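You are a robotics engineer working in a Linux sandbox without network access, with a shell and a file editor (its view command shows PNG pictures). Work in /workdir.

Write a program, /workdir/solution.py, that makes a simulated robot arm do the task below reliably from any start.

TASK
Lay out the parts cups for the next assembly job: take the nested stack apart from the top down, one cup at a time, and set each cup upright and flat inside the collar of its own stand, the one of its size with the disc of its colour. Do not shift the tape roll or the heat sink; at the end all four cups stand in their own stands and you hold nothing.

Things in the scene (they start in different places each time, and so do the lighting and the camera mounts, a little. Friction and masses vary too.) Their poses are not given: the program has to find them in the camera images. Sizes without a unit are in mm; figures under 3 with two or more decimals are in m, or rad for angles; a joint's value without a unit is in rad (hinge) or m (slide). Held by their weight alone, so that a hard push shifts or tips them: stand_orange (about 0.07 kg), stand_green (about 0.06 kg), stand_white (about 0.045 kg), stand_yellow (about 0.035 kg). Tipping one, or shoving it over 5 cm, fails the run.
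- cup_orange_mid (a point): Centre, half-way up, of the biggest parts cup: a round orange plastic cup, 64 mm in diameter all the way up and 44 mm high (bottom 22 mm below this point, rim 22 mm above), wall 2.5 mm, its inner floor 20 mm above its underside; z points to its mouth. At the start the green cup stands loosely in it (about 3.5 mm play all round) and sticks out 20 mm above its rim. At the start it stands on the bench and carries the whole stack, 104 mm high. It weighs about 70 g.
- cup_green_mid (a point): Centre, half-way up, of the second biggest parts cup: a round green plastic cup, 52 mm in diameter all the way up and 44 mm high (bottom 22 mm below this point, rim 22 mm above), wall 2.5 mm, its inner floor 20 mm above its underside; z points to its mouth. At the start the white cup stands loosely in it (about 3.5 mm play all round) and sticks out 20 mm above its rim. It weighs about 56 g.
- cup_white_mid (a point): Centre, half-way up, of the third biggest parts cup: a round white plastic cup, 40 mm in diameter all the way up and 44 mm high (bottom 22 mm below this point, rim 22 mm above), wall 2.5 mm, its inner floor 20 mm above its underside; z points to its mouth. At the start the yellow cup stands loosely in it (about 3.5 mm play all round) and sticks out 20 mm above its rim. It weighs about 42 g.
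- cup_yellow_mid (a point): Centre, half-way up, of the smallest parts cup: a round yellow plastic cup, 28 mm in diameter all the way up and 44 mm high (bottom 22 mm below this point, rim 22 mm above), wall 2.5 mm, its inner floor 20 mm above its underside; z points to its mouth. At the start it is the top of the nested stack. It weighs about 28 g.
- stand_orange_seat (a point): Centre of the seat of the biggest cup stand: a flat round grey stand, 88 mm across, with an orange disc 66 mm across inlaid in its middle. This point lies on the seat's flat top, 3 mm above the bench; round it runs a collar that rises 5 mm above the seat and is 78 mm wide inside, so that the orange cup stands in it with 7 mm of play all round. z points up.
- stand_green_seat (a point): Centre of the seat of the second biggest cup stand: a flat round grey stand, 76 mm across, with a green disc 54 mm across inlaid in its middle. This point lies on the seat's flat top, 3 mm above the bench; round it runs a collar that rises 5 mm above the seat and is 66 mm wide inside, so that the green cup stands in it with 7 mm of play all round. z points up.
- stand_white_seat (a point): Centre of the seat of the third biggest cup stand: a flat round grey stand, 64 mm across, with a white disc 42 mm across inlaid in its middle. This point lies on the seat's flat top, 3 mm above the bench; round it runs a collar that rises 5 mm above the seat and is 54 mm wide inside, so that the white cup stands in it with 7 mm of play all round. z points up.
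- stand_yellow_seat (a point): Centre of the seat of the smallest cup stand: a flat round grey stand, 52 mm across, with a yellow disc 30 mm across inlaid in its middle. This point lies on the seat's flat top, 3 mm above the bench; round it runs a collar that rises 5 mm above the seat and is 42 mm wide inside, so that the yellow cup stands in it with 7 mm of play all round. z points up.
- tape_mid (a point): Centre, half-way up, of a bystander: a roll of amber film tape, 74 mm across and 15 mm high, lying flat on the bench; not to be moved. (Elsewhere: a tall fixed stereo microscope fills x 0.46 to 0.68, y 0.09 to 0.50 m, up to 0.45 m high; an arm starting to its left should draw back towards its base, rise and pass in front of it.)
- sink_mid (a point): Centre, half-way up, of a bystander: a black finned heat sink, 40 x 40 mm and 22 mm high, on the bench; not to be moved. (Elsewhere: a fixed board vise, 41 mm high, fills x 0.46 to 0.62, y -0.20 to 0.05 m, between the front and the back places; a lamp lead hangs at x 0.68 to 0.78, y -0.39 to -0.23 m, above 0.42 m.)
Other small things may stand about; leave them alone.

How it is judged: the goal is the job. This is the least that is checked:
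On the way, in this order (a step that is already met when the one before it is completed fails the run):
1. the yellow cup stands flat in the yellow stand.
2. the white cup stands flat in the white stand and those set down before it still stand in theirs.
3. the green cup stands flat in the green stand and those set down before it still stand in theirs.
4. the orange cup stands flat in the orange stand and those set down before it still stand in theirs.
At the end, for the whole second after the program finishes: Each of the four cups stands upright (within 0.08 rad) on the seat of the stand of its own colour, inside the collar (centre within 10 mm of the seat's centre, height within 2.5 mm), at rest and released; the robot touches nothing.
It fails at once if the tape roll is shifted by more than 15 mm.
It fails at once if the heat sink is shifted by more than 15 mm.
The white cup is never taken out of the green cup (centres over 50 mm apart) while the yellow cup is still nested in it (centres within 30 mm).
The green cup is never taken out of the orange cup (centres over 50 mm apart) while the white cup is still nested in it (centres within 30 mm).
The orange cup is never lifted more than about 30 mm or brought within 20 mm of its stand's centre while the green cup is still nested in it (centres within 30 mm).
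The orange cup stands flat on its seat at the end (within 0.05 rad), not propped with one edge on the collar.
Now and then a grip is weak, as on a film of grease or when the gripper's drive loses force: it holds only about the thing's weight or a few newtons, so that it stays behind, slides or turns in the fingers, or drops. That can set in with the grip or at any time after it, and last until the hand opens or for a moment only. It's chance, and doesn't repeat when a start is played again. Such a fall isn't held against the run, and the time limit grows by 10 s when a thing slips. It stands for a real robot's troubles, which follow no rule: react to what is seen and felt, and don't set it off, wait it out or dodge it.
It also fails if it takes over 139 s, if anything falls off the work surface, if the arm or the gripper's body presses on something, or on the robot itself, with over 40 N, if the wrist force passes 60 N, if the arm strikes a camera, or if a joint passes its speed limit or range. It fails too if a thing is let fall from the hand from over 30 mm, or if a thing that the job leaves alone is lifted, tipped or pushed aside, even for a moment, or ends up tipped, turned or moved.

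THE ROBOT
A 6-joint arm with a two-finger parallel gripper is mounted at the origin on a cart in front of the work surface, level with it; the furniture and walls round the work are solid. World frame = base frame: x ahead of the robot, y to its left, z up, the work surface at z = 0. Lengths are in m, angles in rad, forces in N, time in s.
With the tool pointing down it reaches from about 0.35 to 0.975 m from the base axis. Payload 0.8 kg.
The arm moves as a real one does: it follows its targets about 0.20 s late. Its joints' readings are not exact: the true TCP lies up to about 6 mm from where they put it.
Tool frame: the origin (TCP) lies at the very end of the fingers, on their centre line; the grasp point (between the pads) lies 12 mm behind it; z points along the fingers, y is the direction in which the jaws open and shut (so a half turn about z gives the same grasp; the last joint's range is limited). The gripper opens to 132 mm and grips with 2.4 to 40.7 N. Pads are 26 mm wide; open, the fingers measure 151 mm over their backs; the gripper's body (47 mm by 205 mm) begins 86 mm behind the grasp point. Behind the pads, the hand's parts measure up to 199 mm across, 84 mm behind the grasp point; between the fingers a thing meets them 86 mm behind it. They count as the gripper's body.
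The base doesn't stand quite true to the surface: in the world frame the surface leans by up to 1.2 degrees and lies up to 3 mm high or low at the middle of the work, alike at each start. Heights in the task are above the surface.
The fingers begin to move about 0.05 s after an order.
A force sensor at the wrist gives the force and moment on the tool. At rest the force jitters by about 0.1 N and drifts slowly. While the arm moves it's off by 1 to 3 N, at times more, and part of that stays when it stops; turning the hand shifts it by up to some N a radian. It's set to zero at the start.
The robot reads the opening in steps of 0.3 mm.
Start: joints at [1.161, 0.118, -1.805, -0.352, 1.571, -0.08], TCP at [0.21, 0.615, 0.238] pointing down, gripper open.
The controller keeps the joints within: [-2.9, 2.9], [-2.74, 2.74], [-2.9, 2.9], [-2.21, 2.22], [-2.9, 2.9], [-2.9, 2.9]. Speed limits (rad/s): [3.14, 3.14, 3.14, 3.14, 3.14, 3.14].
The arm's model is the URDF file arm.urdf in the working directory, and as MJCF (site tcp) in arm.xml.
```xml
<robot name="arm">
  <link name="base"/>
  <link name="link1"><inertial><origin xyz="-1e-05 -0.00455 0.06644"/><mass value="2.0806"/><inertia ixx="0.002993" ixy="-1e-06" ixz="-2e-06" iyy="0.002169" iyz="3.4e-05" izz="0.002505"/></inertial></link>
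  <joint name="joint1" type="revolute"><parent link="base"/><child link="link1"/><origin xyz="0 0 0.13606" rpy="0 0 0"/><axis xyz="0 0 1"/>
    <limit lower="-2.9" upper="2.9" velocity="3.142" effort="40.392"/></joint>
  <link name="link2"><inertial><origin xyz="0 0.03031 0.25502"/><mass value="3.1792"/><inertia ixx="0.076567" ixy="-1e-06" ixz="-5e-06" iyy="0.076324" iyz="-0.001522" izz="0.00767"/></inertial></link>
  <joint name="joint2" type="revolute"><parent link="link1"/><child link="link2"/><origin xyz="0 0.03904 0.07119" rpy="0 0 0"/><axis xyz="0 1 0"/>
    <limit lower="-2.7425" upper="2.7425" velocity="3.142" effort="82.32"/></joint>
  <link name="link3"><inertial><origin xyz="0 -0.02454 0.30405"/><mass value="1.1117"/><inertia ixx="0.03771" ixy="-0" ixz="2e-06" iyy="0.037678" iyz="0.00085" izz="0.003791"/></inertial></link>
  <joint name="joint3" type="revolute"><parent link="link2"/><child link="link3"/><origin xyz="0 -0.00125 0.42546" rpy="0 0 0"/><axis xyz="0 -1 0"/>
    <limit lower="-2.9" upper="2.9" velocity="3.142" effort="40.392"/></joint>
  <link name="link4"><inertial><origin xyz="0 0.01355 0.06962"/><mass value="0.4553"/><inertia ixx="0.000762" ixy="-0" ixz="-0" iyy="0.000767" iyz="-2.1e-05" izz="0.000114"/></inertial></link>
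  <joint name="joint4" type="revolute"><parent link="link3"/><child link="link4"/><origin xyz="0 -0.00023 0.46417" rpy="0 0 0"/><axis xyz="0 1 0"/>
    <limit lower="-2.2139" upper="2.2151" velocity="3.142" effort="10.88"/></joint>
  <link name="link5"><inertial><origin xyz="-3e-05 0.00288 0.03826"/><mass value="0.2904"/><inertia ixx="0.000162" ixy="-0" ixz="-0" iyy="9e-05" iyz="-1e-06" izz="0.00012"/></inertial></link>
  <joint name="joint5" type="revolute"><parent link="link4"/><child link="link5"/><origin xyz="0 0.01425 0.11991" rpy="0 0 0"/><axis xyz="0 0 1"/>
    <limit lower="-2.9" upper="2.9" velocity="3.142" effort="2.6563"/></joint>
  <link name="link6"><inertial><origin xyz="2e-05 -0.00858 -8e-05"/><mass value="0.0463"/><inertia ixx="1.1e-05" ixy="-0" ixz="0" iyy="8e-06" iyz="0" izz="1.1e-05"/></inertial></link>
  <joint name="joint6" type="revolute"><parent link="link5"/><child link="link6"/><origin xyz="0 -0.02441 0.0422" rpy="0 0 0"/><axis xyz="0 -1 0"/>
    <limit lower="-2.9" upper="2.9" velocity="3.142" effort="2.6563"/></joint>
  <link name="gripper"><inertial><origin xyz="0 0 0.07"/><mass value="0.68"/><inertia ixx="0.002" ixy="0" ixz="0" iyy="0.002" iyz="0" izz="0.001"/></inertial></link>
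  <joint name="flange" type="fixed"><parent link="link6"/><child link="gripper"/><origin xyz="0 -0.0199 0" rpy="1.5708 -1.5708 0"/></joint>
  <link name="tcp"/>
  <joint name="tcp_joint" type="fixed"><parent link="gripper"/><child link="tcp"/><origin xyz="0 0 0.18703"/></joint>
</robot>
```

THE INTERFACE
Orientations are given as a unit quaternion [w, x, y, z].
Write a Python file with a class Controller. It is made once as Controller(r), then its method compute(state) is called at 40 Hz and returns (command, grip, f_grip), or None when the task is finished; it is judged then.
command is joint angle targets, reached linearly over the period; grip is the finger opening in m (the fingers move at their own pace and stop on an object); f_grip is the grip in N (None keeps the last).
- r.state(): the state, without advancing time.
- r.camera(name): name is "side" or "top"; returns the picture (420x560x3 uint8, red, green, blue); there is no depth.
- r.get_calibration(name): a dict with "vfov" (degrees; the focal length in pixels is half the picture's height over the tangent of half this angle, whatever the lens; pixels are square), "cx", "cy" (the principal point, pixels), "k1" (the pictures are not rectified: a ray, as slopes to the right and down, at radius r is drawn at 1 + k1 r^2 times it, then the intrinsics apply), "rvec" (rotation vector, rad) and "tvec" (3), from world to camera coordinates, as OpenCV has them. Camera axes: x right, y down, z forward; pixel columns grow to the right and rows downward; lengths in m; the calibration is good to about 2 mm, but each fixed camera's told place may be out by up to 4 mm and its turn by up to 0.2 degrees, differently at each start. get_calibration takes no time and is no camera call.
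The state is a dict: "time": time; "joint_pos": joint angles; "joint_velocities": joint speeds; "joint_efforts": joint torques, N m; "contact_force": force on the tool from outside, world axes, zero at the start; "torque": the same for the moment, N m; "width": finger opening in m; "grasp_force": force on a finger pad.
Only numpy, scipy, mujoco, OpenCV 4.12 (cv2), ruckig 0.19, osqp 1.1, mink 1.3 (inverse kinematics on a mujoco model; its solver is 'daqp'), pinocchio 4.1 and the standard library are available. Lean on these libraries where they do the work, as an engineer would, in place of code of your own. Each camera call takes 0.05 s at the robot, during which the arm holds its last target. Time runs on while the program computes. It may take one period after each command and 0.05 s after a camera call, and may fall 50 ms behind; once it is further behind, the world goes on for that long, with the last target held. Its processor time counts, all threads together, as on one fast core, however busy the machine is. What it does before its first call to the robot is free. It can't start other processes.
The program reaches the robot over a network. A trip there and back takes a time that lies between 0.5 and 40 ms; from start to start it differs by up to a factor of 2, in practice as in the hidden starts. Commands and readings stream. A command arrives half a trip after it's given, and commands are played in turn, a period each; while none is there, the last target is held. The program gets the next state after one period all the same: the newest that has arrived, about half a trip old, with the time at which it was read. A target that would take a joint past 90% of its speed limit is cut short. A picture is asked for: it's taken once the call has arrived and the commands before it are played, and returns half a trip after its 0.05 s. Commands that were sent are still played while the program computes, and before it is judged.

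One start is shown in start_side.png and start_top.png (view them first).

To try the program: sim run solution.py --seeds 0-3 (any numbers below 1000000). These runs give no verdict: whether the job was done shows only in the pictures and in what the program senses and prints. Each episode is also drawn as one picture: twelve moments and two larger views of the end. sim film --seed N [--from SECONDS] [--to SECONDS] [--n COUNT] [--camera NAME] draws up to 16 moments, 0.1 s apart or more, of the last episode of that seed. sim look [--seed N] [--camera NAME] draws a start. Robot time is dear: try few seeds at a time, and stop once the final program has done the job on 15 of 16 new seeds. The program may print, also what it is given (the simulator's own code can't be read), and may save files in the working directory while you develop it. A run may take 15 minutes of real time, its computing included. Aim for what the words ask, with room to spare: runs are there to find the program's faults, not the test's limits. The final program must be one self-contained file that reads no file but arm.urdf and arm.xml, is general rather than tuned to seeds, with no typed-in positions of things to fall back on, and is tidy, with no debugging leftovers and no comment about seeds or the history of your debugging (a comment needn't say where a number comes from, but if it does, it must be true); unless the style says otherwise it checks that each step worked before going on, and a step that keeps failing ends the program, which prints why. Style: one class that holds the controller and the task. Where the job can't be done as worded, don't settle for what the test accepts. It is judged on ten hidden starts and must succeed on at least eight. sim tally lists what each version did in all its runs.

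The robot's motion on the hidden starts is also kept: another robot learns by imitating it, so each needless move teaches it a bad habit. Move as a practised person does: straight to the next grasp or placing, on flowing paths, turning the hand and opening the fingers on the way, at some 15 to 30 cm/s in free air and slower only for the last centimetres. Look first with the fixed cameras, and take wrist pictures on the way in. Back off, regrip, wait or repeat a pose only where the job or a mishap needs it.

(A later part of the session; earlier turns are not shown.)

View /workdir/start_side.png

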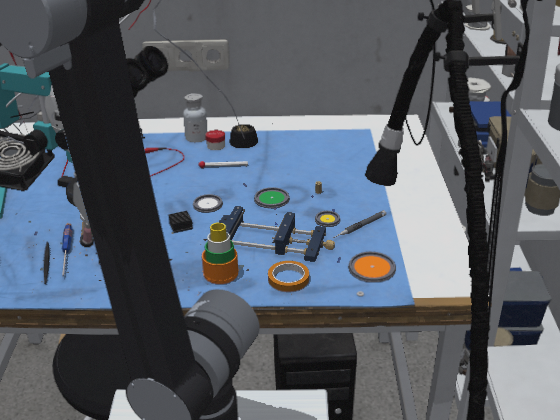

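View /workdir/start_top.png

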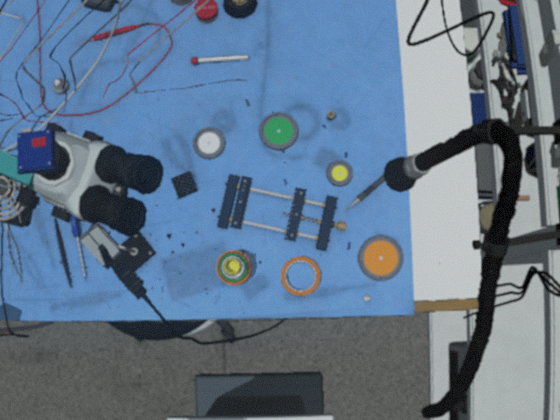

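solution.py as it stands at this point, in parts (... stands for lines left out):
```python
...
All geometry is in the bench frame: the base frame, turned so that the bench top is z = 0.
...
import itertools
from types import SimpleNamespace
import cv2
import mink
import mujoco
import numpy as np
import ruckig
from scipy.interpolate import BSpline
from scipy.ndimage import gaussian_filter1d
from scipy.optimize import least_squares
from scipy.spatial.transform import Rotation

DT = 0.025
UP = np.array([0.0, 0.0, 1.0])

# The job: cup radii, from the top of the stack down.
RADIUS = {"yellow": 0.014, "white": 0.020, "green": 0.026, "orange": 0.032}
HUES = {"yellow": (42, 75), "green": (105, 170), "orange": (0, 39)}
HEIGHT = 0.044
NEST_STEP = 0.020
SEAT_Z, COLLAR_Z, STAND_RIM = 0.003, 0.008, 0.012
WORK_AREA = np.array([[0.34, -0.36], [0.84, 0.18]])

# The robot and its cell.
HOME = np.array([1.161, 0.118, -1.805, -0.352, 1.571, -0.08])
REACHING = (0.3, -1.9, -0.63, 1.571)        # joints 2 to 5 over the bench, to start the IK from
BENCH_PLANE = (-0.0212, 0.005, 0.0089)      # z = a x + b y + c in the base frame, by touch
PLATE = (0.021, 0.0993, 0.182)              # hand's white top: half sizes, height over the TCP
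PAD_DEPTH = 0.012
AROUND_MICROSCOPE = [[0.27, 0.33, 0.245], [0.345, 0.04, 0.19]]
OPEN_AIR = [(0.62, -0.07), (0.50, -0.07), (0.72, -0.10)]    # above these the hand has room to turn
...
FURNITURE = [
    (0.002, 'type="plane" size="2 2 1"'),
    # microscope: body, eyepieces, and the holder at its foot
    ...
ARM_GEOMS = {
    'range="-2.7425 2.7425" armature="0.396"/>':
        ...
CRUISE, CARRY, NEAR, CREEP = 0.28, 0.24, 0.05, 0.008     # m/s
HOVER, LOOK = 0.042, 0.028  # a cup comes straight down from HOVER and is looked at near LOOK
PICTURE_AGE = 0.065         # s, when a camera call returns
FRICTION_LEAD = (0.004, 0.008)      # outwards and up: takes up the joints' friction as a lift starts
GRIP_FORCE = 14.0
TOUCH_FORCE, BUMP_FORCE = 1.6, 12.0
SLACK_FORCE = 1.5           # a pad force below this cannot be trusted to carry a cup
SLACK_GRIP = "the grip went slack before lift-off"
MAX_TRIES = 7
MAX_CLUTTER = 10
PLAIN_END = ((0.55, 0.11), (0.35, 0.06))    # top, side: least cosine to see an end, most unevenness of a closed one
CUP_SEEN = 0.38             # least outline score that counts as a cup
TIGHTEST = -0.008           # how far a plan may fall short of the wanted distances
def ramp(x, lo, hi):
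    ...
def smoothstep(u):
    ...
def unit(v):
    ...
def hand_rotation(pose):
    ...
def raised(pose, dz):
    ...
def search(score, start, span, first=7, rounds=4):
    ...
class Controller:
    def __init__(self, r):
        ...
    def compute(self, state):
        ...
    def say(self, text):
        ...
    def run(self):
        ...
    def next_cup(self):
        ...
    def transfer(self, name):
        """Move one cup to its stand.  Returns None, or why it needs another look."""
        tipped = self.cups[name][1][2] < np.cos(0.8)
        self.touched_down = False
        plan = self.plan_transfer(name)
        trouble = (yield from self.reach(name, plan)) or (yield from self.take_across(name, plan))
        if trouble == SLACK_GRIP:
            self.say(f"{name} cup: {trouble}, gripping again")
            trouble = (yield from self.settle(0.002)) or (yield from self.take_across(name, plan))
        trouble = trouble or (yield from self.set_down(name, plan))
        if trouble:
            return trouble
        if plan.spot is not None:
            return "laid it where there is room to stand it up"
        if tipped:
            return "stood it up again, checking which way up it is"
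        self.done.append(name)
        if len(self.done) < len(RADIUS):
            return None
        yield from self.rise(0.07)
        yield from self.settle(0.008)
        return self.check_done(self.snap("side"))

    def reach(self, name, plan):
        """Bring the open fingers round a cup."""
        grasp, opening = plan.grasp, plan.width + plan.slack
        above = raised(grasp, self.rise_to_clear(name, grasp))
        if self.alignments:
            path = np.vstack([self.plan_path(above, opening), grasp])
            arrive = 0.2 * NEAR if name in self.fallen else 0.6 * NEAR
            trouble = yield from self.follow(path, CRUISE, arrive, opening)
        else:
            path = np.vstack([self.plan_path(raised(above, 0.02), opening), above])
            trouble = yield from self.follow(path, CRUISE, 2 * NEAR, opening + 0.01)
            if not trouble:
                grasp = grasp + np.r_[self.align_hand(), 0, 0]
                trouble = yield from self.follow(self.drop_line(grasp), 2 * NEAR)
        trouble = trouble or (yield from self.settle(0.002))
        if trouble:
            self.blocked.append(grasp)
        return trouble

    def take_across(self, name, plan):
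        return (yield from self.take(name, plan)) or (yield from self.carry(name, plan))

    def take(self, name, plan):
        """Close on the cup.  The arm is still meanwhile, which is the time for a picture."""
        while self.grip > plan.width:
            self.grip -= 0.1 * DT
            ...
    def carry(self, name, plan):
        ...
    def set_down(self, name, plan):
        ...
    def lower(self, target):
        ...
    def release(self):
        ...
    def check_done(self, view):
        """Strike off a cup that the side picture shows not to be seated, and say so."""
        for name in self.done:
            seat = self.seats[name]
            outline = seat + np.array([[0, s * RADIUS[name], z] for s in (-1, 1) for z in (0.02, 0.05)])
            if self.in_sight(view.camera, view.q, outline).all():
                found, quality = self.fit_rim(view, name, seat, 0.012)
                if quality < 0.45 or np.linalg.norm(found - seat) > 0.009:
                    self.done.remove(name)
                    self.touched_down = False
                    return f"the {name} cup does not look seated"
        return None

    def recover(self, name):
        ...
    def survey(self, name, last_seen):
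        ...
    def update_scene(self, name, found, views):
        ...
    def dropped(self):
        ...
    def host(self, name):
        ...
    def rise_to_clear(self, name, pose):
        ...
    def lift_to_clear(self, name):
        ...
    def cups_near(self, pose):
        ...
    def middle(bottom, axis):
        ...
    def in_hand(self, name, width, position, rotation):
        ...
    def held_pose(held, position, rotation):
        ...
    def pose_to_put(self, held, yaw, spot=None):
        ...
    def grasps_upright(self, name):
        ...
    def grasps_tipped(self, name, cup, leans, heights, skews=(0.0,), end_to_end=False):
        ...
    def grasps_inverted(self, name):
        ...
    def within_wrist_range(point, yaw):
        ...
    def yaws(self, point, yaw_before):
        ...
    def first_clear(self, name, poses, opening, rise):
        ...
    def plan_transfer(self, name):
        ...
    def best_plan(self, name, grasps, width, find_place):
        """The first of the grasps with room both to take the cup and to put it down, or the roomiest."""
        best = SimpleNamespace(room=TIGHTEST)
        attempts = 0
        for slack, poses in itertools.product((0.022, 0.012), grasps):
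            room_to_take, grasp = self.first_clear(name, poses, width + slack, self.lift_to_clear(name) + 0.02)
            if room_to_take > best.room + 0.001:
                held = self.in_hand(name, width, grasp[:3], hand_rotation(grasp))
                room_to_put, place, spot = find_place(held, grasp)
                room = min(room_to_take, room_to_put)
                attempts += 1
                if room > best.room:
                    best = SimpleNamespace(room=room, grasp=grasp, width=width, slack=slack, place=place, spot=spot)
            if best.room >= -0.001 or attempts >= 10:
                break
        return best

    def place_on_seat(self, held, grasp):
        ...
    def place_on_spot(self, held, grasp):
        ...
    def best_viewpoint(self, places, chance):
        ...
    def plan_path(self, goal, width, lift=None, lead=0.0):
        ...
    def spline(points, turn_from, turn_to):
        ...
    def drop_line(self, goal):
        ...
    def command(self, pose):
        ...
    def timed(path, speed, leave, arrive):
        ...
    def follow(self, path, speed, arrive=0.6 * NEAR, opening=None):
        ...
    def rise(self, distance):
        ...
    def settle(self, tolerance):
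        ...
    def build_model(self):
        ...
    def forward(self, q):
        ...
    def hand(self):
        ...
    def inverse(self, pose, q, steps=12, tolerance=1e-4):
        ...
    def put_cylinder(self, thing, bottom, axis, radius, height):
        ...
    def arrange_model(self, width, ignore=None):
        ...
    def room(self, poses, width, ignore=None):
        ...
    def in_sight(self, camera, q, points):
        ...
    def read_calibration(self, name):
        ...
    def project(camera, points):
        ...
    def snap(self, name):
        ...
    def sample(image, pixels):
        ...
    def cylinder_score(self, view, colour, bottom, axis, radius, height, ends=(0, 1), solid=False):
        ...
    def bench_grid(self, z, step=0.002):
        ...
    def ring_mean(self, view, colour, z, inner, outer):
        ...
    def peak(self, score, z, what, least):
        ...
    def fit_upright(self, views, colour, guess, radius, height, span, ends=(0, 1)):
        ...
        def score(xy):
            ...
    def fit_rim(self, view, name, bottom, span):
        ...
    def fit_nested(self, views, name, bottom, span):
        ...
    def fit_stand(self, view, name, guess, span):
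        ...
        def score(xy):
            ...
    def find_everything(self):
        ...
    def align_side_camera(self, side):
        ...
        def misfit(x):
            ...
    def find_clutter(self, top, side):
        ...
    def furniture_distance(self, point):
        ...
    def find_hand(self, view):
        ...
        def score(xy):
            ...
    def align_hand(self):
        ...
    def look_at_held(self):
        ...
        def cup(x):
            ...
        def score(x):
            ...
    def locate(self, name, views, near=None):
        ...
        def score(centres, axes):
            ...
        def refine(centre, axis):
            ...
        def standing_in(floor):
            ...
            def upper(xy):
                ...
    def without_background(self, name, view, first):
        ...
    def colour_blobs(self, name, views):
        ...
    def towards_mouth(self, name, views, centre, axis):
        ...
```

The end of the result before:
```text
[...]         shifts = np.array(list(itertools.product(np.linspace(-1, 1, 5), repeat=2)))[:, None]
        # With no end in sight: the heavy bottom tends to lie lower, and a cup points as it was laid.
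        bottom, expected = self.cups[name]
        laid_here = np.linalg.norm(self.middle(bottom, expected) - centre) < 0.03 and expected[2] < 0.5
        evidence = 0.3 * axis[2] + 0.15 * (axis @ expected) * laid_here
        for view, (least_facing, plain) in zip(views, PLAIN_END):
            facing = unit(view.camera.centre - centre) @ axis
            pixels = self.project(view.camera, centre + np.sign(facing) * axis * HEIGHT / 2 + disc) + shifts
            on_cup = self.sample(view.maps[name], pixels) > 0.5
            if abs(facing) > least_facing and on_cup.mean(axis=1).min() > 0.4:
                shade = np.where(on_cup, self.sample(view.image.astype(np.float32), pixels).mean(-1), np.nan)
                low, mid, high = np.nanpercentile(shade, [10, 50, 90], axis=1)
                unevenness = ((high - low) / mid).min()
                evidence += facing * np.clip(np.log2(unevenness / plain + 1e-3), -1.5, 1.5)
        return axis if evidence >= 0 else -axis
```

```bash
cd /workdir; python - <<'E'
exec(open('patch.py').read())
between("# Motion.","\n\ndef ramp",'''# Motion and grip.
CRUISE, CARRY, NEAR, CREEP = 0.28, 0.24, 0.05, 0.008     # m/s
HOVER, LOOK = 0.042, 0.028          # a cup comes straight down from HOVER and is looked at near LOOK
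FRICTION_LEAD = (0.004, 0.008)      # outwards and up: takes up the joints' friction as a lift starts
TIGHTEST = -0.008                   # how far a plan may fall short of the wanted distances
GRIP_FORCE, TOUCH_FORCE, BUMP_FORCE = 14.0, 1.6, 12.0
SLACK_FORCE = 1.5                   # a pad force below this cannot be trusted to carry a cup
SLACK_GRIP = "the grip went slack before lift-off"
MAX_TRIES = 7

# Vision.
HUES = {"yellow": (42, 75), "green": (105, 170), "orange": (0, 39)}     # degrees
PICTURE_AGE = 0.065                 # s, when a camera call returns
CUP_SEEN = 0.38                     # least outline score that counts as a cup
# Top and side camera: the least cosine at which a cup's end shows, and the most a closed end's shade varies.
PLAIN_END = ((0.55, 0.11), (0.35, 0.06))
MAX_CLUTTER = 10
''')
rep('''HUES = {"yellow": (42, 75), "green": (105, 170), "orange": (0, 39)}\nHEIGHT''','HEIGHT')
rep("# The job: cup radii, from the top of the stack down.","# The job.  The cups are listed from the top of the stack down.")
rep("STAND_RIM = 0.003, 0.008, 0.012\n","STAND_RIM = 0.003, 0.008, 0.012      # a stand's radius is its cup's plus STAND_RIM\n")
rep("plan.width + plan.slack","plan.width + plan.gap");rep("for slack, poses in","for gap, poses in");rep("width + slack,","width + gap,");rep("slack=slack","gap=gap")
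rep("    def take_across(self, name, plan):\n","    def take_and_carry(self, name, plan):\n");s=s.replace("take_across","take_and_carry")
rep('''and say so."""
''','''and say so."""
        self.arrange_model(self.state["width"])
''')
open('solution.py','w').write(s)
for f in('stress.py','fake.py'):
    t=open(f).read().replace('.slack','.gap');open(f,'w').write(t)
E
awk 'length>119{print FILENAME":"NR": "length}' solution.py; sed -n 312,660p solution.py
```

```bash
cd /workdir; sed -n 660,935p solution.py
```

```text
solution.py:538: 120
solution.py:593: 122
solution.py:901: 122
solution.py:1030: 120
solution.py:1088: 121
solution.py:1148: 120
                forces.append(force)
            noise = 1.5 * ramp(height, 0.003, 0.012)        # the reading is rougher while still fast
            if self.dropped() or force - np.median(forces[-12:]) > TOUCH_FORCE + noise:
                yield from self.command(np.r_[self.pose[:2], target[2] + height, self.pose[3:]])
                return height
        return None

    def release(self):
        """Open just clear of the cup."""
        self.held = None
        self.grip = min(self.state["width"] + 0.018, 0.13)
        for _ in range(30):
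            yield
            if self.state["width"] > self.grip - 0.008:
                break

    def check_done(self, view):
        """Strike off a cup that the side picture shows not to be seated, and say so."""
        self.arrange_model(self.state["width"])
        for name in self.done:
            seat = self.seats[name]
            outline = seat + np.array([[0, s * RADIUS[name], z] for s in (-1, 1) for z in (0.02, 0.05)])
            if self.in_sight(view.camera, view.q, outline).all():
                found, quality = self.fit_rim(view, name, seat, 0.012)
                if quality < 0.45 or np.linalg.norm(found - seat) > 0.009:
                    self.done.remove(name)
                    self.touched_down = False
                    return f"the {name} cup does not look seated"
        return None

    def recover(self, name):
        """After a mishap: get the hand free and find out where the cup is now."""
        if self.held and not self.dropped():
            raise RuntimeError(f"the arm is blocked with the {name} cup in the hand")
        last_seen = self.held_pose(self.held, *self.hand())[0] if self.held else self.cups[name][0]
        if self.state["width"] > 0.01 and self.grip == 0:
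            yield from self.release()
        self.held = None
        self.grip = max(self.grip, 2 * RADIUS[name] + 0.018)
        bottom, axis = self.cups[name]
        near_its_start = np.linalg.norm((last_seen - bottom)[:2]) < 0.012
        if near_its_start and axis[2] > 0.99 and np.linalg.norm(bottom - self.seats[name]) > 0.03:
            yield from self.rise(max(bottom[2] + HEIGHT + 0.045 - self.pose[2], 0.002))
            yield from self.settle(0.005)
            found, quality = self.fit_rim(self.snap("side"), name, bottom, 0.007)
            if quality > 0.65:
                self.say(f"the {name} cup is still where it stood")
                self.cups[name] = (found, UP)
                return
        yield from self.survey(name, last_seen)

    def survey(self, name, last_seen):
        """Stand aside for both cameras and search for a cup, first near where it was last."""
        places = self.bench_grid(0.025, step=0.035).reshape(-1, 3)
        chance = np.exp(-np.sum((places - last_seen)[:, :2] ** 2, axis=1) / (2 * 0.07 ** 2)) + 0.003
        for _ in range(3):
            pose, seen = self.best_viewpoint(places, chance)
            yield from self.follow(self.plan_path(pose, self.grip), CRUISE, arrive=2 * NEAR)
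            yield from self.settle(0.01)
            found = None
            for _ in range(8):      # until two looks agree that it has come to rest
                views = [self.snap("top"), self.snap("side")]
                before, found = found, self.locate(name, views, found)
                if found is None or (before and np.linalg.norm(self.middle(*found) - self.middle(*before)) < 0.003):
                    break
                yield
            if found:
                self.update_scene(name, found, views)
                return
            chance[seen] *= 0.01
        raise RuntimeError(f"cannot find the {name} cup")

    def update_scene(self, name, found, views):
        """Take in a cup's new pose, and whatever its fall has moved."""
        self.cups[name] = bottom, axis = found
        self.fallen.add(name)
        for other, radius in RADIUS.items():
            if other not in self.done:
                seat, quality = self.fit_stand(views[0], other, self.seats[other], 0.02)
                if quality > 0.9:
                    self.seats[other] = seat
            if other != name and other not in self.done:
                standing, quality = self.fit_nested(views, other, self.cups[other][0], 0.012)
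                if quality > 0.55:
                    self.cups[other] = (standing, UP)
        # A cup propped on the collar looks much like a seated one, so it must also have got low enough.
        if self.touched_down and np.linalg.norm(bottom - self.seats[name]) < 0.006 and axis[2] > 0.99:
            self.say(f"the {name} cup stands in its stand")
            self.done.append(name)
        else:
            self.say(f"found the {name} cup at {np.round(bottom, 3)}, "
                     f"{np.degrees(np.arccos(axis[2])):.0f} degrees from upright")

    def dropped(self):
        return self.held is not None and self.state["width"] < self.held.width - 0.005

    # ------------------------------------------------------------------ planning

    def host(self, name):
        """The cup in which this one stands, if any."""
        bottom = self.cups[name][0]
        for other in list(RADIUS)[list(RADIUS).index(name) + 1:]:
            offset = bottom - self.cups[other][0]
            if np.hypot(*offset[:2]) < RADIUS[other] and 0.01 < offset[2] < HEIGHT:
                return other
        return None

    def rise_to_clear(self, name, pose):
        """How far the open hand must be above a pose to be free of the cup."""
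        bottom, axis = self.cups[name]
        top = max(bottom[2], bottom[2] + HEIGHT * axis[2]) + RADIUS[name] * np.hypot(*axis[:2])
        return max(top + 0.016 + 0.013 * abs(np.sin(pose[4])) - pose[2], 0.0)

    def lift_to_clear(self, name):
        """How far a cup must go straight up before it may move sideways."""
        return HEIGHT - NEST_STEP + 0.006 if self.host(name) else 0.02

    def cups_near(self, pose):
        return [name for name, cup in self.cups.items() if np.linalg.norm(self.middle(*cup)[:2] - pose[:2]) < 0.06]

    @staticmethod
    def middle(bottom, axis):
        return bottom + axis * HEIGHT / 2

    def in_hand(self, name, width, position, rotation):
        """A cup's pose in the tool frame, once the jaws have centred and squared it."""
        centre, axis = rotation.T @ (self.middle(*self.cups[name]) - position), rotation.T @ self.cups[name][1]
        axis = unit(axis * ([0, 1, 0] if abs(axis[1]) > 0.7 else [1, 0, 1]))
        return SimpleNamespace(name=name, width=width, taken_at=position,
                               axis=axis, bottom=centre * [1, 0, 1] - axis * HEIGHT / 2)

    @staticmethod
    def held_pose(held, position, rotation):
        return position + rotation @ held.bottom, rotation @ held.axis

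    def pose_to_put(self, held, yaw, spot=None):
        """The hand pose with this yaw that stands a held cup on its seat, or lays it on a spot."""
        lean = np.arctan2(held.axis[0], -held.axis[2])
        if spot is None:
            point, goal = held.bottom, self.seats[held.name]
        else:
            lean = 0.0 if held.axis[1] else lean - np.copysign(np.pi / 2, lean)
            point, goal = self.middle(held.bottom, held.axis), spot + RADIUS[held.name] * UP
        pose = np.array([0, 0, 0, yaw, lean])
        pose[:3] = goal - hand_rotation(pose) @ point
        return pose

    def grasps_upright(self, name):
        """Grasps round a standing cup's rim, the better first, as lists that differ only in yaw."""
        bottom, axis = self.cups[name]
        depth = 0.015 if self.host(name) else 0.018
        for lean in (0.0, 0.12, -0.12, 0.24, -0.24):
            tcp = bottom + axis * (HEIGHT - depth + 0.013 * abs(lean))
            yield [np.r_[tcp, yaw, lean] for yaw in self.yaws(tcp, self.pose[3])[:14]]

    def grasps_tipped(self, name, cup, leans, heights, skews=(0.0,), end_to_end=False):
        """Grasps of a tipped cup at heights along it, the hand leaning towards its mouth."""
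        bottom, axis = cup
        lowest = min(bottom[2], bottom[2] + HEIGHT * axis[2]) - RADIUS[name] * np.hypot(*axis[:2])
        heading = np.arctan2(axis[1], axis[0]) + (0 if end_to_end else np.pi / 2)
        yaws = [yaw for yaw in heading + np.pi * np.arange(-3, 3) if self.within_wrist_range(bottom, yaw)]
        yaws.sort(key=lambda yaw: abs(yaw - self.pose[3]))
        shallows = (0, 0.012 if end_to_end else 0.007)
        for skew, shallow, lean, height, yaw in itertools.product(skews, shallows, leans, heights, yaws):
            if self.within_wrist_range(bottom, yaw + skew):
                pose = np.r_[bottom + height * axis + shallow * UP, yaw + skew, lean * np.sign(np.cos(yaw - heading))]
                below_pad = PAD_DEPTH * np.cos(lean) + 0.013 * abs(np.sin(lean))
                pose[2] = max(pose[2], max(lowest, 0) + 0.004 + below_pad)
                pose[:3] += PAD_DEPTH * hand_rotation(pose)[:, 2]
                yield [pose]

    def grasps_inverted(self, name):
        """Grasps of an upside-down cup, leaning so that it can be laid on its side."""
        centre = self.middle(*self.cups[name])
        for lean, height in itertools.product((0.785, 0.6), (0.008, 0.016)):
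            aside = max(0.005 + PAD_DEPTH * np.sin(lean) + 0.013 * np.cos(lean) - RADIUS[name], 0)
            for yaw, sign in itertools.product(self.yaws(centre, self.pose[3])[::2], (1, -1)):
                pose = np.r_[centre + height * UP, yaw, sign * lean]
                fingers = hand_rotation(pose)[:, 2]
                pose[:3] += PAD_DEPTH * fingers - aside * unit(fingers * [1, 1, 0])
                yield [pose]

    @staticmethod
    def within_wrist_range(point, yaw):
        return -4.2 < yaw - np.arctan2(point[1], point[0]) < 1.1

    def yaws(self, point, yaw_before):
        """Yaws in order of nearness to the last one and to the side camera's line of sight.

        With the jaws along that line, every way a cup can slip in them shows in the picture.
        """
        sight = point - self.cameras["side"].centre
        sight = np.arctan2(sight[1], sight[0])
        yaws = [yaw for yaw in np.r_[yaw_before, sight + np.arange(-4.0, 1.5, 0.2)]
                if self.within_wrist_range(point, yaw)]
        return sorted(yaws, key=lambda yaw: abs(np.sin(yaw - sight)) * abs(yaw - sight) + 0.5 * abs(yaw - yaw_before))

    def first_clear(self, name, poses, opening, rise):
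        """The first pose with room for the open hand, there and above it, or else the roomiest."""
        best = (-np.inf, None)
        for pose in poses:
            if any(np.all(np.abs(pose - bad) < [0.005, 0.005, 0.005, 0.15, 0.15]) for bad in self.blocked):
                continue
            room = self.room([pose, raised(pose, rise)], opening, ignore=name).min()
            if room >= 0:
                return room, pose
            if room > best[0] + 0.001:
                best = (room, pose)
        return best

    def plan_transfer(self, name):
        """Choose how to take a cup and where to put it, keeping clear of everything else.

        A tipped cup is taken with the hand leaning and is righted by leaning back.  Where there
        is no room for that, or it is upside down, it is first laid on a free spot.
        """
        cup, width = self.cups[name], 2 * RADIUS[name]
        tilt = np.arccos(cup[1][2])
        leans = tilt * np.array([0.5, 0.4, 0.6, 0.3, 0.7])
        if tilt < 0.25:
            ways = [(self.grasps_upright(name), width, self.place_on_seat)]
        elif tilt > 2.4:
            ways = [(self.grasps_inverted(name), width, self.place_on_spot)]
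        else:
            ways = [(self.grasps_tipped(name, cup, leans, (0.029, 0.038)), width, self.place_on_seat)]
            if tilt > 0.9:
                across = self.grasps_tipped(name, cup, (0, 0.3, -0.3, 0.6, -0.6), (0.02, 0.01, 0.034), (0, 0.25, -0.25))
                ways.append((across, width, self.place_on_spot))
            if 1.25 < tilt < 1.9:
                lengthwise = self.grasps_tipped(name, cup, [0.0], [HEIGHT / 2], (0, 0.2, -0.2), end_to_end=True)
                ways.append((lengthwise, HEIGHT, self.place_on_spot))
        plans = []
        for way in ways:
            plans.append(self.best_plan(name, *way))
            if plans[-1].room >= -0.002:
                break
        plan = max(plans, key=lambda plan: plan.room)
        if plan.room <= TIGHTEST:
            raise RuntimeError(f"there is no room for the hand round the {name} cup")
        return plan

    def best_plan(self, name, grasps, width, find_place):
        """The first of the grasps with room both to take the cup and to put it down, or the roomiest."""
        best = SimpleNamespace(room=TIGHTEST)
        attempts = 0
        for gap, poses in itertools.product((0.022, 0.012), grasps):
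            room_to_take, grasp = self.first_clear(name, poses, width + gap, self.lift_to_clear(name) + 0.02)
            if room_to_take > best.room + 0.001:
                held = self.in_hand(name, width, grasp[:3], hand_rotation(grasp))
                room_to_put, place, spot = find_place(held, grasp)
                room = min(room_to_take, room_to_put)
                attempts += 1
                if room > best.room:
                    best = SimpleNamespace(room=room, grasp=grasp, width=width, gap=gap, place=place, spot=spot)
            if best.room >= -0.001 or attempts >= 10:
                break
        return best

    def place_on_seat(self, held, grasp):
        places = [self.pose_to_put(held, yaw) for yaw in self.yaws(self.seats[held.name], grasp[3])]
        places = places if abs(places[0][4]) > 0.3 else places[:14]
        return *self.first_clear(held.name, places, held.width + 0.022, HOVER + 0.015), None

    def place_on_spot(self, held, grasp):
        """The nearest free spot on the mat, and a way to lay the cup there, to stand it up from."""
        name = held.name
        things = [(seat, RADIUS[n] + STAND_RIM) for n, seat in self.seats.items()]
        things += [(self.middle(*cup), RADIUS[n]) for n, cup in self.cups.items() if n != name]
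        things += [(bottom, radius) for bottom, radius, _ in self.clutter]
        spots = self.bench_grid(0.0, step=0.02)[4:-2, 5:-5].reshape(-1, 3)
        gaps = np.min([np.linalg.norm((spots - point)[:, :2], axis=1) - radius for point, radius in things], axis=0)
        spots = sorted(spots[gaps > 0.05], key=lambda spot: np.linalg.norm(spot - grasp[:3]))
        spots = (spot for spot in spots if self.furniture_distance(spot) > 0.05)
        for spot in itertools.islice(spots, 0, 18, 3):
            for yaw in self.yaws(spot, grasp[3]):
                place = self.pose_to_put(held, yaw, spot)
                cup = self.held_pose(held, place[:3], hand_rotation(place))
                sight = unit((spot - self.cameras["side"].centre) * [1, 1, 0])
                if abs(sight @ cup[1]) < 0.6:       # the side camera should see which end is which
                    continue
                regrasps = [poses[0] for poses in self.grasps_tipped(name, cup, [np.pi / 4], [0.029])]
                if all(self.first_clear(name, poses, held.width + 0.022, HOVER)[0] >= 0 for poses in (regrasps, [place])):
                    return 0.0, place, spot
        return -1.0, None, None

    def best_viewpoint(self, places, chance):
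        """A nearby hand pose that leaves the likely places open to both cameras, and which those are."""
        best = (-np.inf, None, None)
        for x, y in itertools.product((0.36, 0.46, 0.58, 0.70), (0.01, -0.08, -0.17)):
            pose = np.array([x, y, 0.2, np.clip(self.pose[3], -0.5, 0.3), 0.0])
            if self.room([pose], self.grip)[0] >= 0:
                q = self.data.qpos.copy()
                seen = np.all([self.in_sight(camera, q, places) for camera in self.cameras.values()], axis=0)
                merit = chance[seen].sum() / chance.sum() - 0.5 * np.linalg.norm(pose[:3] - self.pose[:3])
                if merit > best[0]:
                    best = (merit, pose, seen)
        return best[1:]

    def plan_path(self, goal, width, lift=None, lead=0.0):
        """A low, smooth arch: straight up out of the present place, then over to the goal."""
        start = self.pose
        entering = start[1] > WORK_AREA[1, 1] + 0.1
        if lift is None:
            lift = max([self.rise_to_clear(name, start) for name in self.cups_near(start)], default=0.0)
        column = [raised(start + lead, lift + more) for more in (0, 0.015, 0.03)]
        free = column[np.minimum(self.room(column, width), 0).round(3).argmax()]
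        before = AROUND_MICROSCOPE[-1] if entering else free[:3]
        span = goal[:2] - before[:2]
        if np.linalg.norm(span) < 0.02 and np.abs(goal - start)[3:].max() < 0.3:
            return np.array([start, free, goal] if free[2] < goal[2] else [start, goal])
        across = unit(np.array([-span[1], span[0]]))
        shapes = itertools.product(np.arange(0, 0.121, 0.015), (0, -0.03, 0.03, -0.06, 0.06, -0.1, 0.1))
        shapes = sorted(shapes, key=lambda shape: shape[0] + 0.6 * abs(shape[1]))[:36]
        routes = [(extra, [before[:2] + span / 2 + bow * across]) for extra, bow in shapes]
        detours = [(extra, [hub, hub]) for extra in (0.03, 0.07) for hub in OPEN_AIR]
        best = (-np.inf, None)
        for i, (extra, vias) in enumerate(routes + detours):
            if i == len(routes) and best[0] > TIGHTEST:
                break
            floor = min(free[2], goal[2]) + 0.025 + extra
            z_out, z_in = max(free[2] + 0.02, floor), max(goal[2] + 0.025, floor)
            head = AROUND_MICROSCOPE if entering else [[*free[:2], z_out]]
            middle = [[*via, (head[-1][2] + z_in) / 2] for via in vias]
            arch = self.spline([free[:3], *head, *middle, [*goal[:2], z_in], goal[:3]], free[3:], goal[3:])
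            room = self.room(arch[np.linspace(0, len(arch) - 1, 19).astype(int)], width)
            spare = room[1:-1].min() - min(0.010, room[0] - 0.002, room[-1] - 0.002)
            if spare > best[0]:
                best = (spare, arch)
            if spare >= 0:
                break
        if best[0] < -0.015:
            raise RuntimeError("there is no clear path for the hand")
        return np.vstack([start, start + lead, best[1]])

    @staticmethod
    def spline(points, turn_from, turn_to):
        """Poses along a B-spline, turning the hand in step with the distance covered."""
        n = len(points)
        knots = np.r_[0, 0, np.linspace(0, 1, n - 1), 1, 1]
        xyz = BSpline(knots, np.array(points, float), 2)(np.linspace(0, 1, 120))
        covered = np.r_[0, np.cumsum(np.linalg.norm(np.diff(xyz, axis=0) * [1, 1, 0.02], axis=1))]
        return np.c_[xyz, turn_from + np.outer(smoothstep(covered / covered[-1]), turn_to - turn_from)]

    def drop_line(self, goal):
        """Straight down to the goal, making up any sideways difference early."""
        u = np.linspace(0, 1, 20)
        line = self.pose + np.outer(1 - (1 - ramp(u, 0, 0.6)) ** 2, goal - self.pose)
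        line[:, 2] = self.pose[2] + u * (goal[2] - self.pose[2])
        return line
```

```text
        return line

    # ------------------------------------------------------------------ motion

    def command(self, pose):
        self.pose = np.array(pose)
        q = self.inverse(pose, self.q, steps=3)[0]
        self.q = self.q + (q - self.q) / max(1.0, np.abs(q - self.q).max() / (2.0 * DT))
        yield

    @staticmethod
    def timed(path, speed, leave, arrive):
        """Poses along a path, one per period: slow near both ends and in tight bends."""
        path = np.array(path)
        weights = np.array([1, 1, 1, 0.18, 0.25])
        s = np.r_[0, np.cumsum(np.linalg.norm(np.diff(path * weights, axis=0), axis=1) + 1e-9)]
        fine = np.linspace(0, s[-1], max(int(s[-1] / 0.001), 5))
        points = np.column_stack([np.interp(fine, s, column) for column in path.T])
        limit = np.minimum(speed, np.minimum(leave + 2.5 * fine, arrive + 2.5 * (s[-1] - fine)))
        smooth = gaussian_filter1d(np.gradient(points[:, :3], fine, axis=0), 8, axis=0, mode="nearest")
        bend = np.linalg.norm(np.gradient(smooth, fine, axis=0), axis=1)
        limit = np.minimum(limit, np.sqrt(0.9 / (bend + 1e-6)))
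        pace = gaussian_filter1d(1 / limit, 4, mode="nearest")
        clock = np.r_[0, np.cumsum(np.diff(fine) * pace[1:])]
        request, profile = ruckig.InputParameter(1), ruckig.Trajectory(1)
        request.target_position = [clock[-1]]
        request.max_velocity, request.max_acceleration, request.max_jerk = [1.0], [10.0], [200.0]
        ruckig.Ruckig(1).calculate(request, profile)
        ticks = [profile.at_time(min(t, profile.duration))[0][0]
                 for t in np.arange(DT, profile.duration + DT, DT)]
        return np.column_stack([np.interp(ticks, clock, column) for column in points.T])

    def follow(self, path, speed, arrive=0.6 * NEAR, opening=None):
        """Run along a path, setting the fingers on the way.  Returns None, or why it stopped."""
        poses = self.timed(path, speed, NEAR, arrive)
        limit = max(BUMP_FORCE, np.linalg.norm(self.state["contact_force"]) + BUMP_FORCE / 2)
        start, slack = self.pose, 0
        for i, pose in enumerate(poses):
            if opening is not None:
                away = np.linalg.norm(pose[:3] - start[:3]) > 0.035 or i > len(poses) / 2
                self.grip += np.clip(opening - self.grip, -0.08 * DT, 0.08 * DT) * away
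            yield from self.command(pose)
            not_yet_lifted = self.held and np.linalg.norm(self.hand()[0] - start[:3]) < 0.004
            slack = slack + 1 if not_yet_lifted and self.state["grasp_force"] < SLACK_FORCE else 0
            if slack >= 3 and np.linalg.norm(start[:3] - self.held.taken_at) < 0.005:
                yield from self.command(start)
                yield from self.release()
                return SLACK_GRIP
            if self.dropped():
                for ahead in np.cumsum(np.linspace(1, 0, 8)).astype(int):
                    yield from self.command(poses[min(i + ahead, len(poses) - 1)])
                return "it slipped out of the fingers"
            if np.linalg.norm(self.state["contact_force"]) > limit:
                yield from self.command(poses[max(i - 14, 0)])
                return "the hand bumped into something"
        return None

    def rise(self, distance):
        return (yield from self.follow([self.pose, raised(self.pose, distance)], CARRY, arrive=2 * NEAR))

    def settle(self, tolerance):
        """Let the arm catch up with its target.  Returns None, or why it cannot."""
        for _ in range(32):
            position = self.hand()[0]
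            if np.linalg.norm(self.state["contact_force"]) > BUMP_FORCE:
                yield from self.command(np.r_[position + 0.003 * UP, self.pose[3:]])
                return "the hand bumped into something"
            if np.linalg.norm(position - self.pose[:3]) < tolerance:
                break
            yield
        return None

    # ------------------------------------------------------------------ kinematics and clearance

    def build_model(self):
        """The arm in the bench frame, with its outline and the things to keep away from."""
        with open("arm.xml") as file:
            xml = file.read()
        for line, geoms in ARM_GEOMS.items():
            xml = xml.replace(line, line + geoms)
        things = [f"{kind}_{name}" for kind in ("cup", "stand") for name in RADIUS]
        things += [f"clutter_{i}" for i in range(MAX_CLUTTER)]
        scene = "".join(f"<geom {attributes}/>" for _, attributes in FURNITURE)
        scene += "".join(f'<body name="{thing}" mocap="true" pos="0 0 -1">'
                         f'<geom name="{thing}" type="cylinder" size=".06 .06"/></body>' for thing in things)
        defaults = ('<option><flag midphase="disable"/></option><default>'
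                    '<geom contype="0" conaffinity="1" margin=".04" group="1"/><default class="arm">'
                    '<geom contype="1" conaffinity="0" margin="0" group="0"/></default></default>')
        self.model = mujoco.MjModel.from_xml_string(xml.replace("<worldbody>", defaults + "<worldbody>" + scene))
        base = self.model.body("link1")
        base.pos = self.tilt.apply(base.pos) + self.origin
        base.quat = np.roll(self.tilt.as_quat(), 1)
        self.data = mujoco.MjData(self.model)
        self.wanted = np.zeros(self.model.ngeom)
        self.wanted[:len(FURNITURE)] = [distance for distance, _ in FURNITURE]
        for thing in things:
            self.wanted[self.model.geom(thing).id] = 0.010 if thing.startswith("clutter") else 0.003
        self.ik = mink.Configuration(self.model)
        self.task = mink.FrameTask("tcp", "site", position_cost=1.0, orientation_cost=0.3)
        self.limits = [mink.ConfigurationLimit(self.model, min_distance_from_limits=0.05),
                       mink.VelocityLimit(self.model, {f"joint{i}": 0.6 for i in range(1, 7)})]

    def forward(self, q):
        self.data.qpos[:] = q
        mujoco.mj_kinematics(self.model, self.data)
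        return self.data.site_xpos[0].copy(), self.data.site_xmat[0].reshape(3, 3).copy()

    def hand(self):
        """Where the hand is now."""
        return self.forward(self.state["joint_pos"] - self.zero)

    def inverse(self, pose, q, steps=12, tolerance=1e-4):
        """Joint angles for a hand pose, and whether they reach it."""
        rotation = mink.SO3.from_matrix(hand_rotation(pose))
        self.task.set_target(mink.SE3.from_rotation_and_translation(rotation, np.array(pose[:3])))
        self.ik.update(q)
        for _ in range(steps):
            step = mink.solve_ik(self.ik, [self.task], 1.0, "daqp", damping=1e-8, limits=self.limits)
            self.ik.integrate_inplace(step, 1.0)
            if np.abs(step).max() ** 2 < tolerance:
                break
        return self.ik.q, np.linalg.norm(self.task.compute_error(self.ik)) < 0.01

    def put_cylinder(self, thing, bottom, axis, radius, height):
        mocap = self.model.body(thing).mocapid[0]
        self.data.mocap_pos[mocap] = bottom + axis * height / 2
        mujoco.mju_quatZ2Vec(self.data.mocap_quat[mocap], axis)
        self.model.geom(thing).size[:2] = radius, height / 2

    def arrange_model(self, width, ignore=None):
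        """Bring the model's things, fingers and held cup up to date."""
        for name, radius in RADIUS.items():
            bottom, axis = self.cups[name]
            if name == ignore or (self.held and name == self.held.name):
                bottom = 10 * UP
            self.put_cylinder(f"cup_{name}", bottom, axis, radius, HEIGHT)
            self.put_cylinder(f"stand_{name}", self.seats[name] - SEAT_Z * UP, UP, radius + STAND_RIM, COLLAR_Z)
        for i, (bottom, radius, height) in enumerate(self.clutter[:MAX_CLUTTER]):
            self.put_cylinder(f"clutter_{i}", bottom, UP, radius, height)
        for side, part in itertools.product((-1, 1), ("tip", "shank", "root")):
            geom = self.model.geom(f"{part}{side}")
            geom.pos[1] = side * (width / 2 + geom.size[1])
        geom = self.model.geom("held")
        if self.held:
            geom.pos = self.model.site("tcp").pos + self.held.bottom + self.held.axis * HEIGHT / 2
            geom.size[:2] = RADIUS[self.held.name], HEIGHT / 2
            mujoco.mju_quatZ2Vec(geom.quat, self.held.axis)
        else:
            geom.pos, geom.size[:2] = [0, 0, 0.04], 0.01

    def room(self, poses, width, ignore=None):
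        """For each of a run of hand poses, the distance to spare between the robot and all else."""
        self.arrange_model(width, ignore)
        q = self.q
        if np.abs(poses[0] - self.pose)[[0, 1, 3, 4]].max() > 0.02:
            azimuth = np.arctan2(poses[0][1], poses[0][0])
            q = np.r_[azimuth, REACHING, np.clip(azimuth - poses[0][3] - np.pi / 2, -2.8, 2.8)]
        spare = []
        for pose in poses:
            q, reached = self.inverse(pose, q, tolerance=4e-3)
            self.forward(q)
            mujoco.mj_collision(self.model, self.data)
            contact = self.data.contact
            gaps = contact.dist - self.wanted[contact.geom1] - self.wanted[contact.geom2]
            touching = contact.dist < 0.0005     # the depth of an overlap is not to be relied on
            spare.append((gaps - 0.02 * touching).min(initial=0.015) if reached else -1.0)
        return np.array(spare)

    def in_sight(self, camera, q, points):
        """Which points the robot, at these joint angles, leaves open to a camera."""
        self.forward(q)
        robot_only, hit = np.array([1, 0, 0, 0, 0, 0], np.uint8), np.zeros(1, np.int32)
        rays = points - camera.centre
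        blocked_at = np.array([mujoco.mj_ray(self.model, self.data, camera.centre, ray, robot_only, 1, -1, hit)
                               for ray in rays])
        return (blocked_at < 0) | (blocked_at > 1)

    # ------------------------------------------------------------------ cameras

    def read_calibration(self, name):
        told = self.r.get_calibration(name)
        rotation = Rotation.from_rotvec(told["rvec"])
        return SimpleNamespace(
            focal=210 / np.tan(np.radians(told["vfov"]) / 2), k1=told["k1"],
            principal=np.array([told["cx"], told["cy"]]),
            rotation=(rotation * self.tilt.inv()).as_matrix(),
            centre=self.tilt.apply(-rotation.inv().apply(told["tvec"])) + self.origin)

    @staticmethod
    def project(camera, points):
        local = (points - camera.centre) @ camera.rotation.T
        slope = local[..., :2] / local[..., 2:]
        radial = 1 + camera.k1 * (slope[..., :1] ** 2 + slope[..., 1:] ** 2)
        return slope * radial * camera.focal + camera.principal

    def snap(self, name):
        """A picture, with how much each pixel looks like each colour, and the hand's pose in it."""
        before = self.r.state()
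        image = self.r.camera(name)
        self.state = self.r.state()
        share = ramp(self.state["time"] - PICTURE_AGE, before["time"], self.state["time"] + 1e-6)
        q = before["joint_pos"] + share * (self.state["joint_pos"] - before["joint_pos"]) - self.zero
        hue, saturation, value = cv2.split(cv2.cvtColor(image.astype(np.float32) / 255, cv2.COLOR_RGB2HSV))
        vivid = ramp(saturation, 0.12, 0.33)
        turned = np.where(hue > 330, hue - 360, hue)
        maps = {colour: vivid * ramp(turned, lo - 4, lo + 2) * ramp(turned, hi + 4, hi - 2) * ramp(value, 0.08, 0.14)
                for colour, (lo, hi) in HUES.items()}
        maps["white"] = ramp(saturation, 0.30, 0.12) * ramp(value, 0.20, 0.30)
        maps["mat"] = vivid * (hue > 180) * (hue < 240)
        maps["solid"] = 1 - maps["mat"]
        maps["bright"] = value
        return SimpleNamespace(camera=self.cameras[name], image=image, maps=maps, q=q)

    @staticmethod
    def sample(image, pixels):
        flat = pixels.reshape(-1, pixels.shape[-2], 2).astype(np.float32)
        values = cv2.remap(image, flat, None, cv2.INTER_LINEAR)
        return values.reshape(pixels.shape[:-1] + image.shape[2:])

    def cylinder_score(self, view, colour, bottom, axis, radius, height, ends=(0, 1), solid=False):
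        """The mean step from a colour inside each cylinder's silhouette to another outside it.

        `ends` picks the bottom arc (0) and the top arc (1); the two sides always count.
        With `solid`, any mat that shows inside the silhouette counts against it.
        """
        axis = np.broadcast_to(axis, bottom.shape)
        sight = unit(bottom + axis * height / 2 - view.camera.centre)
        side = unit(np.cross(sight, axis))
        far = np.cross(axis, side) * np.where((sight * axis).sum(-1, keepdims=True) < 0, 1, -1)
        bottom, axis, side, far = (v[:, None] for v in (bottom, axis, side, far))
        angle, rung = np.linspace(0, np.pi, 13)[:, None], np.linspace(0, height, 7)[:, None]
        curves = [bottom + end * height * axis + radius * (np.cos(angle) * side + (2 * end - 1) * np.sin(angle) * far)
                  for end in ends]
        curves += [bottom + sign * radius * side + rung * axis for sign in (-1, 1)]
        curves = [self.project(view.camera, curve) for curve in curves]
        pixels = np.concatenate([(curve[:, 1:] + curve[:, :-1]) / 2 for curve in curves], 1)
        chords = np.concatenate([np.diff(curve, axis=1) for curve in curves], 1)
        normals = unit(chords)[..., ::-1] * [1, -1]
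        centre = self.project(view.camera, bottom + axis * height / 2)
        normals *= np.sign(((pixels - centre) * normals).sum(-1, keepdims=True))
        image = view.maps[colour]
        steps = sum(weight * (self.sample(image, pixels - reach * normals) - self.sample(image, pixels + reach * normals))
                    for reach, weight in ((0.8, 0.6), (2.0, 0.4)))
        if solid:
            steps -= 0.8 * self.sample(view.maps["mat"], centre + 0.7 * (pixels - centre))
        return np.average(steps, axis=1, weights=np.linalg.norm(chords, axis=-1))

    def bench_grid(self, z, step=0.002):
        x, y = (np.arange(lo, hi, step) for lo, hi in WORK_AREA.T)
        return np.stack([*np.meshgrid(x, y, indexing="ij"), np.full((len(x), len(y)), z)], -1)

    def ring_mean(self, view, colour, z, inner, outer):
        """For every place on the bench, the share of a colour in a ring round it at height z."""
        flat = self.sample(view.maps[colour], self.project(view.camera, self.bench_grid(z)))
        reach = np.arange(-int(outer / 0.002), int(outer / 0.002) + 1) * 0.002
        distance = np.hypot(*np.meshgrid(reach, reach))
        kernel = ((distance >= inner) & (distance <= outer)).astype(np.float32)
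        return cv2.filter2D(flat, -1, kernel / kernel.sum())

    def peak(self, score, z, what, least):
        index = np.unravel_index(score.argmax(), score.shape)
        if score[index] < least:
            raise RuntimeError(f"cannot find {what}")
        return self.bench_grid(z)[index]

    def fit_upright(self, views, colour, guess, radius, height, span, ends=(0, 1)):
        """Refine where an upright cylinder stands, at the height of the guess."""
        def score(xy):
            bottom = np.c_[xy, np.full(len(xy), guess[2])]
            return np.mean([self.cylinder_score(v, colour, bottom, UP, radius, height, ends) for v in views], 0)
        xy, quality = search(score, guess[:2], [span, span], first=int(span / 0.0015) + 3)
        return np.r_[xy, guess[2]], quality

    def fit_rim(self, view, name, bottom, span):
        """Where an upright cup stands, from its upper part alone."""
        found, quality = self.fit_upright([view], name, bottom + (HEIGHT - NEST_STEP) * UP, RADIUS[name],
```

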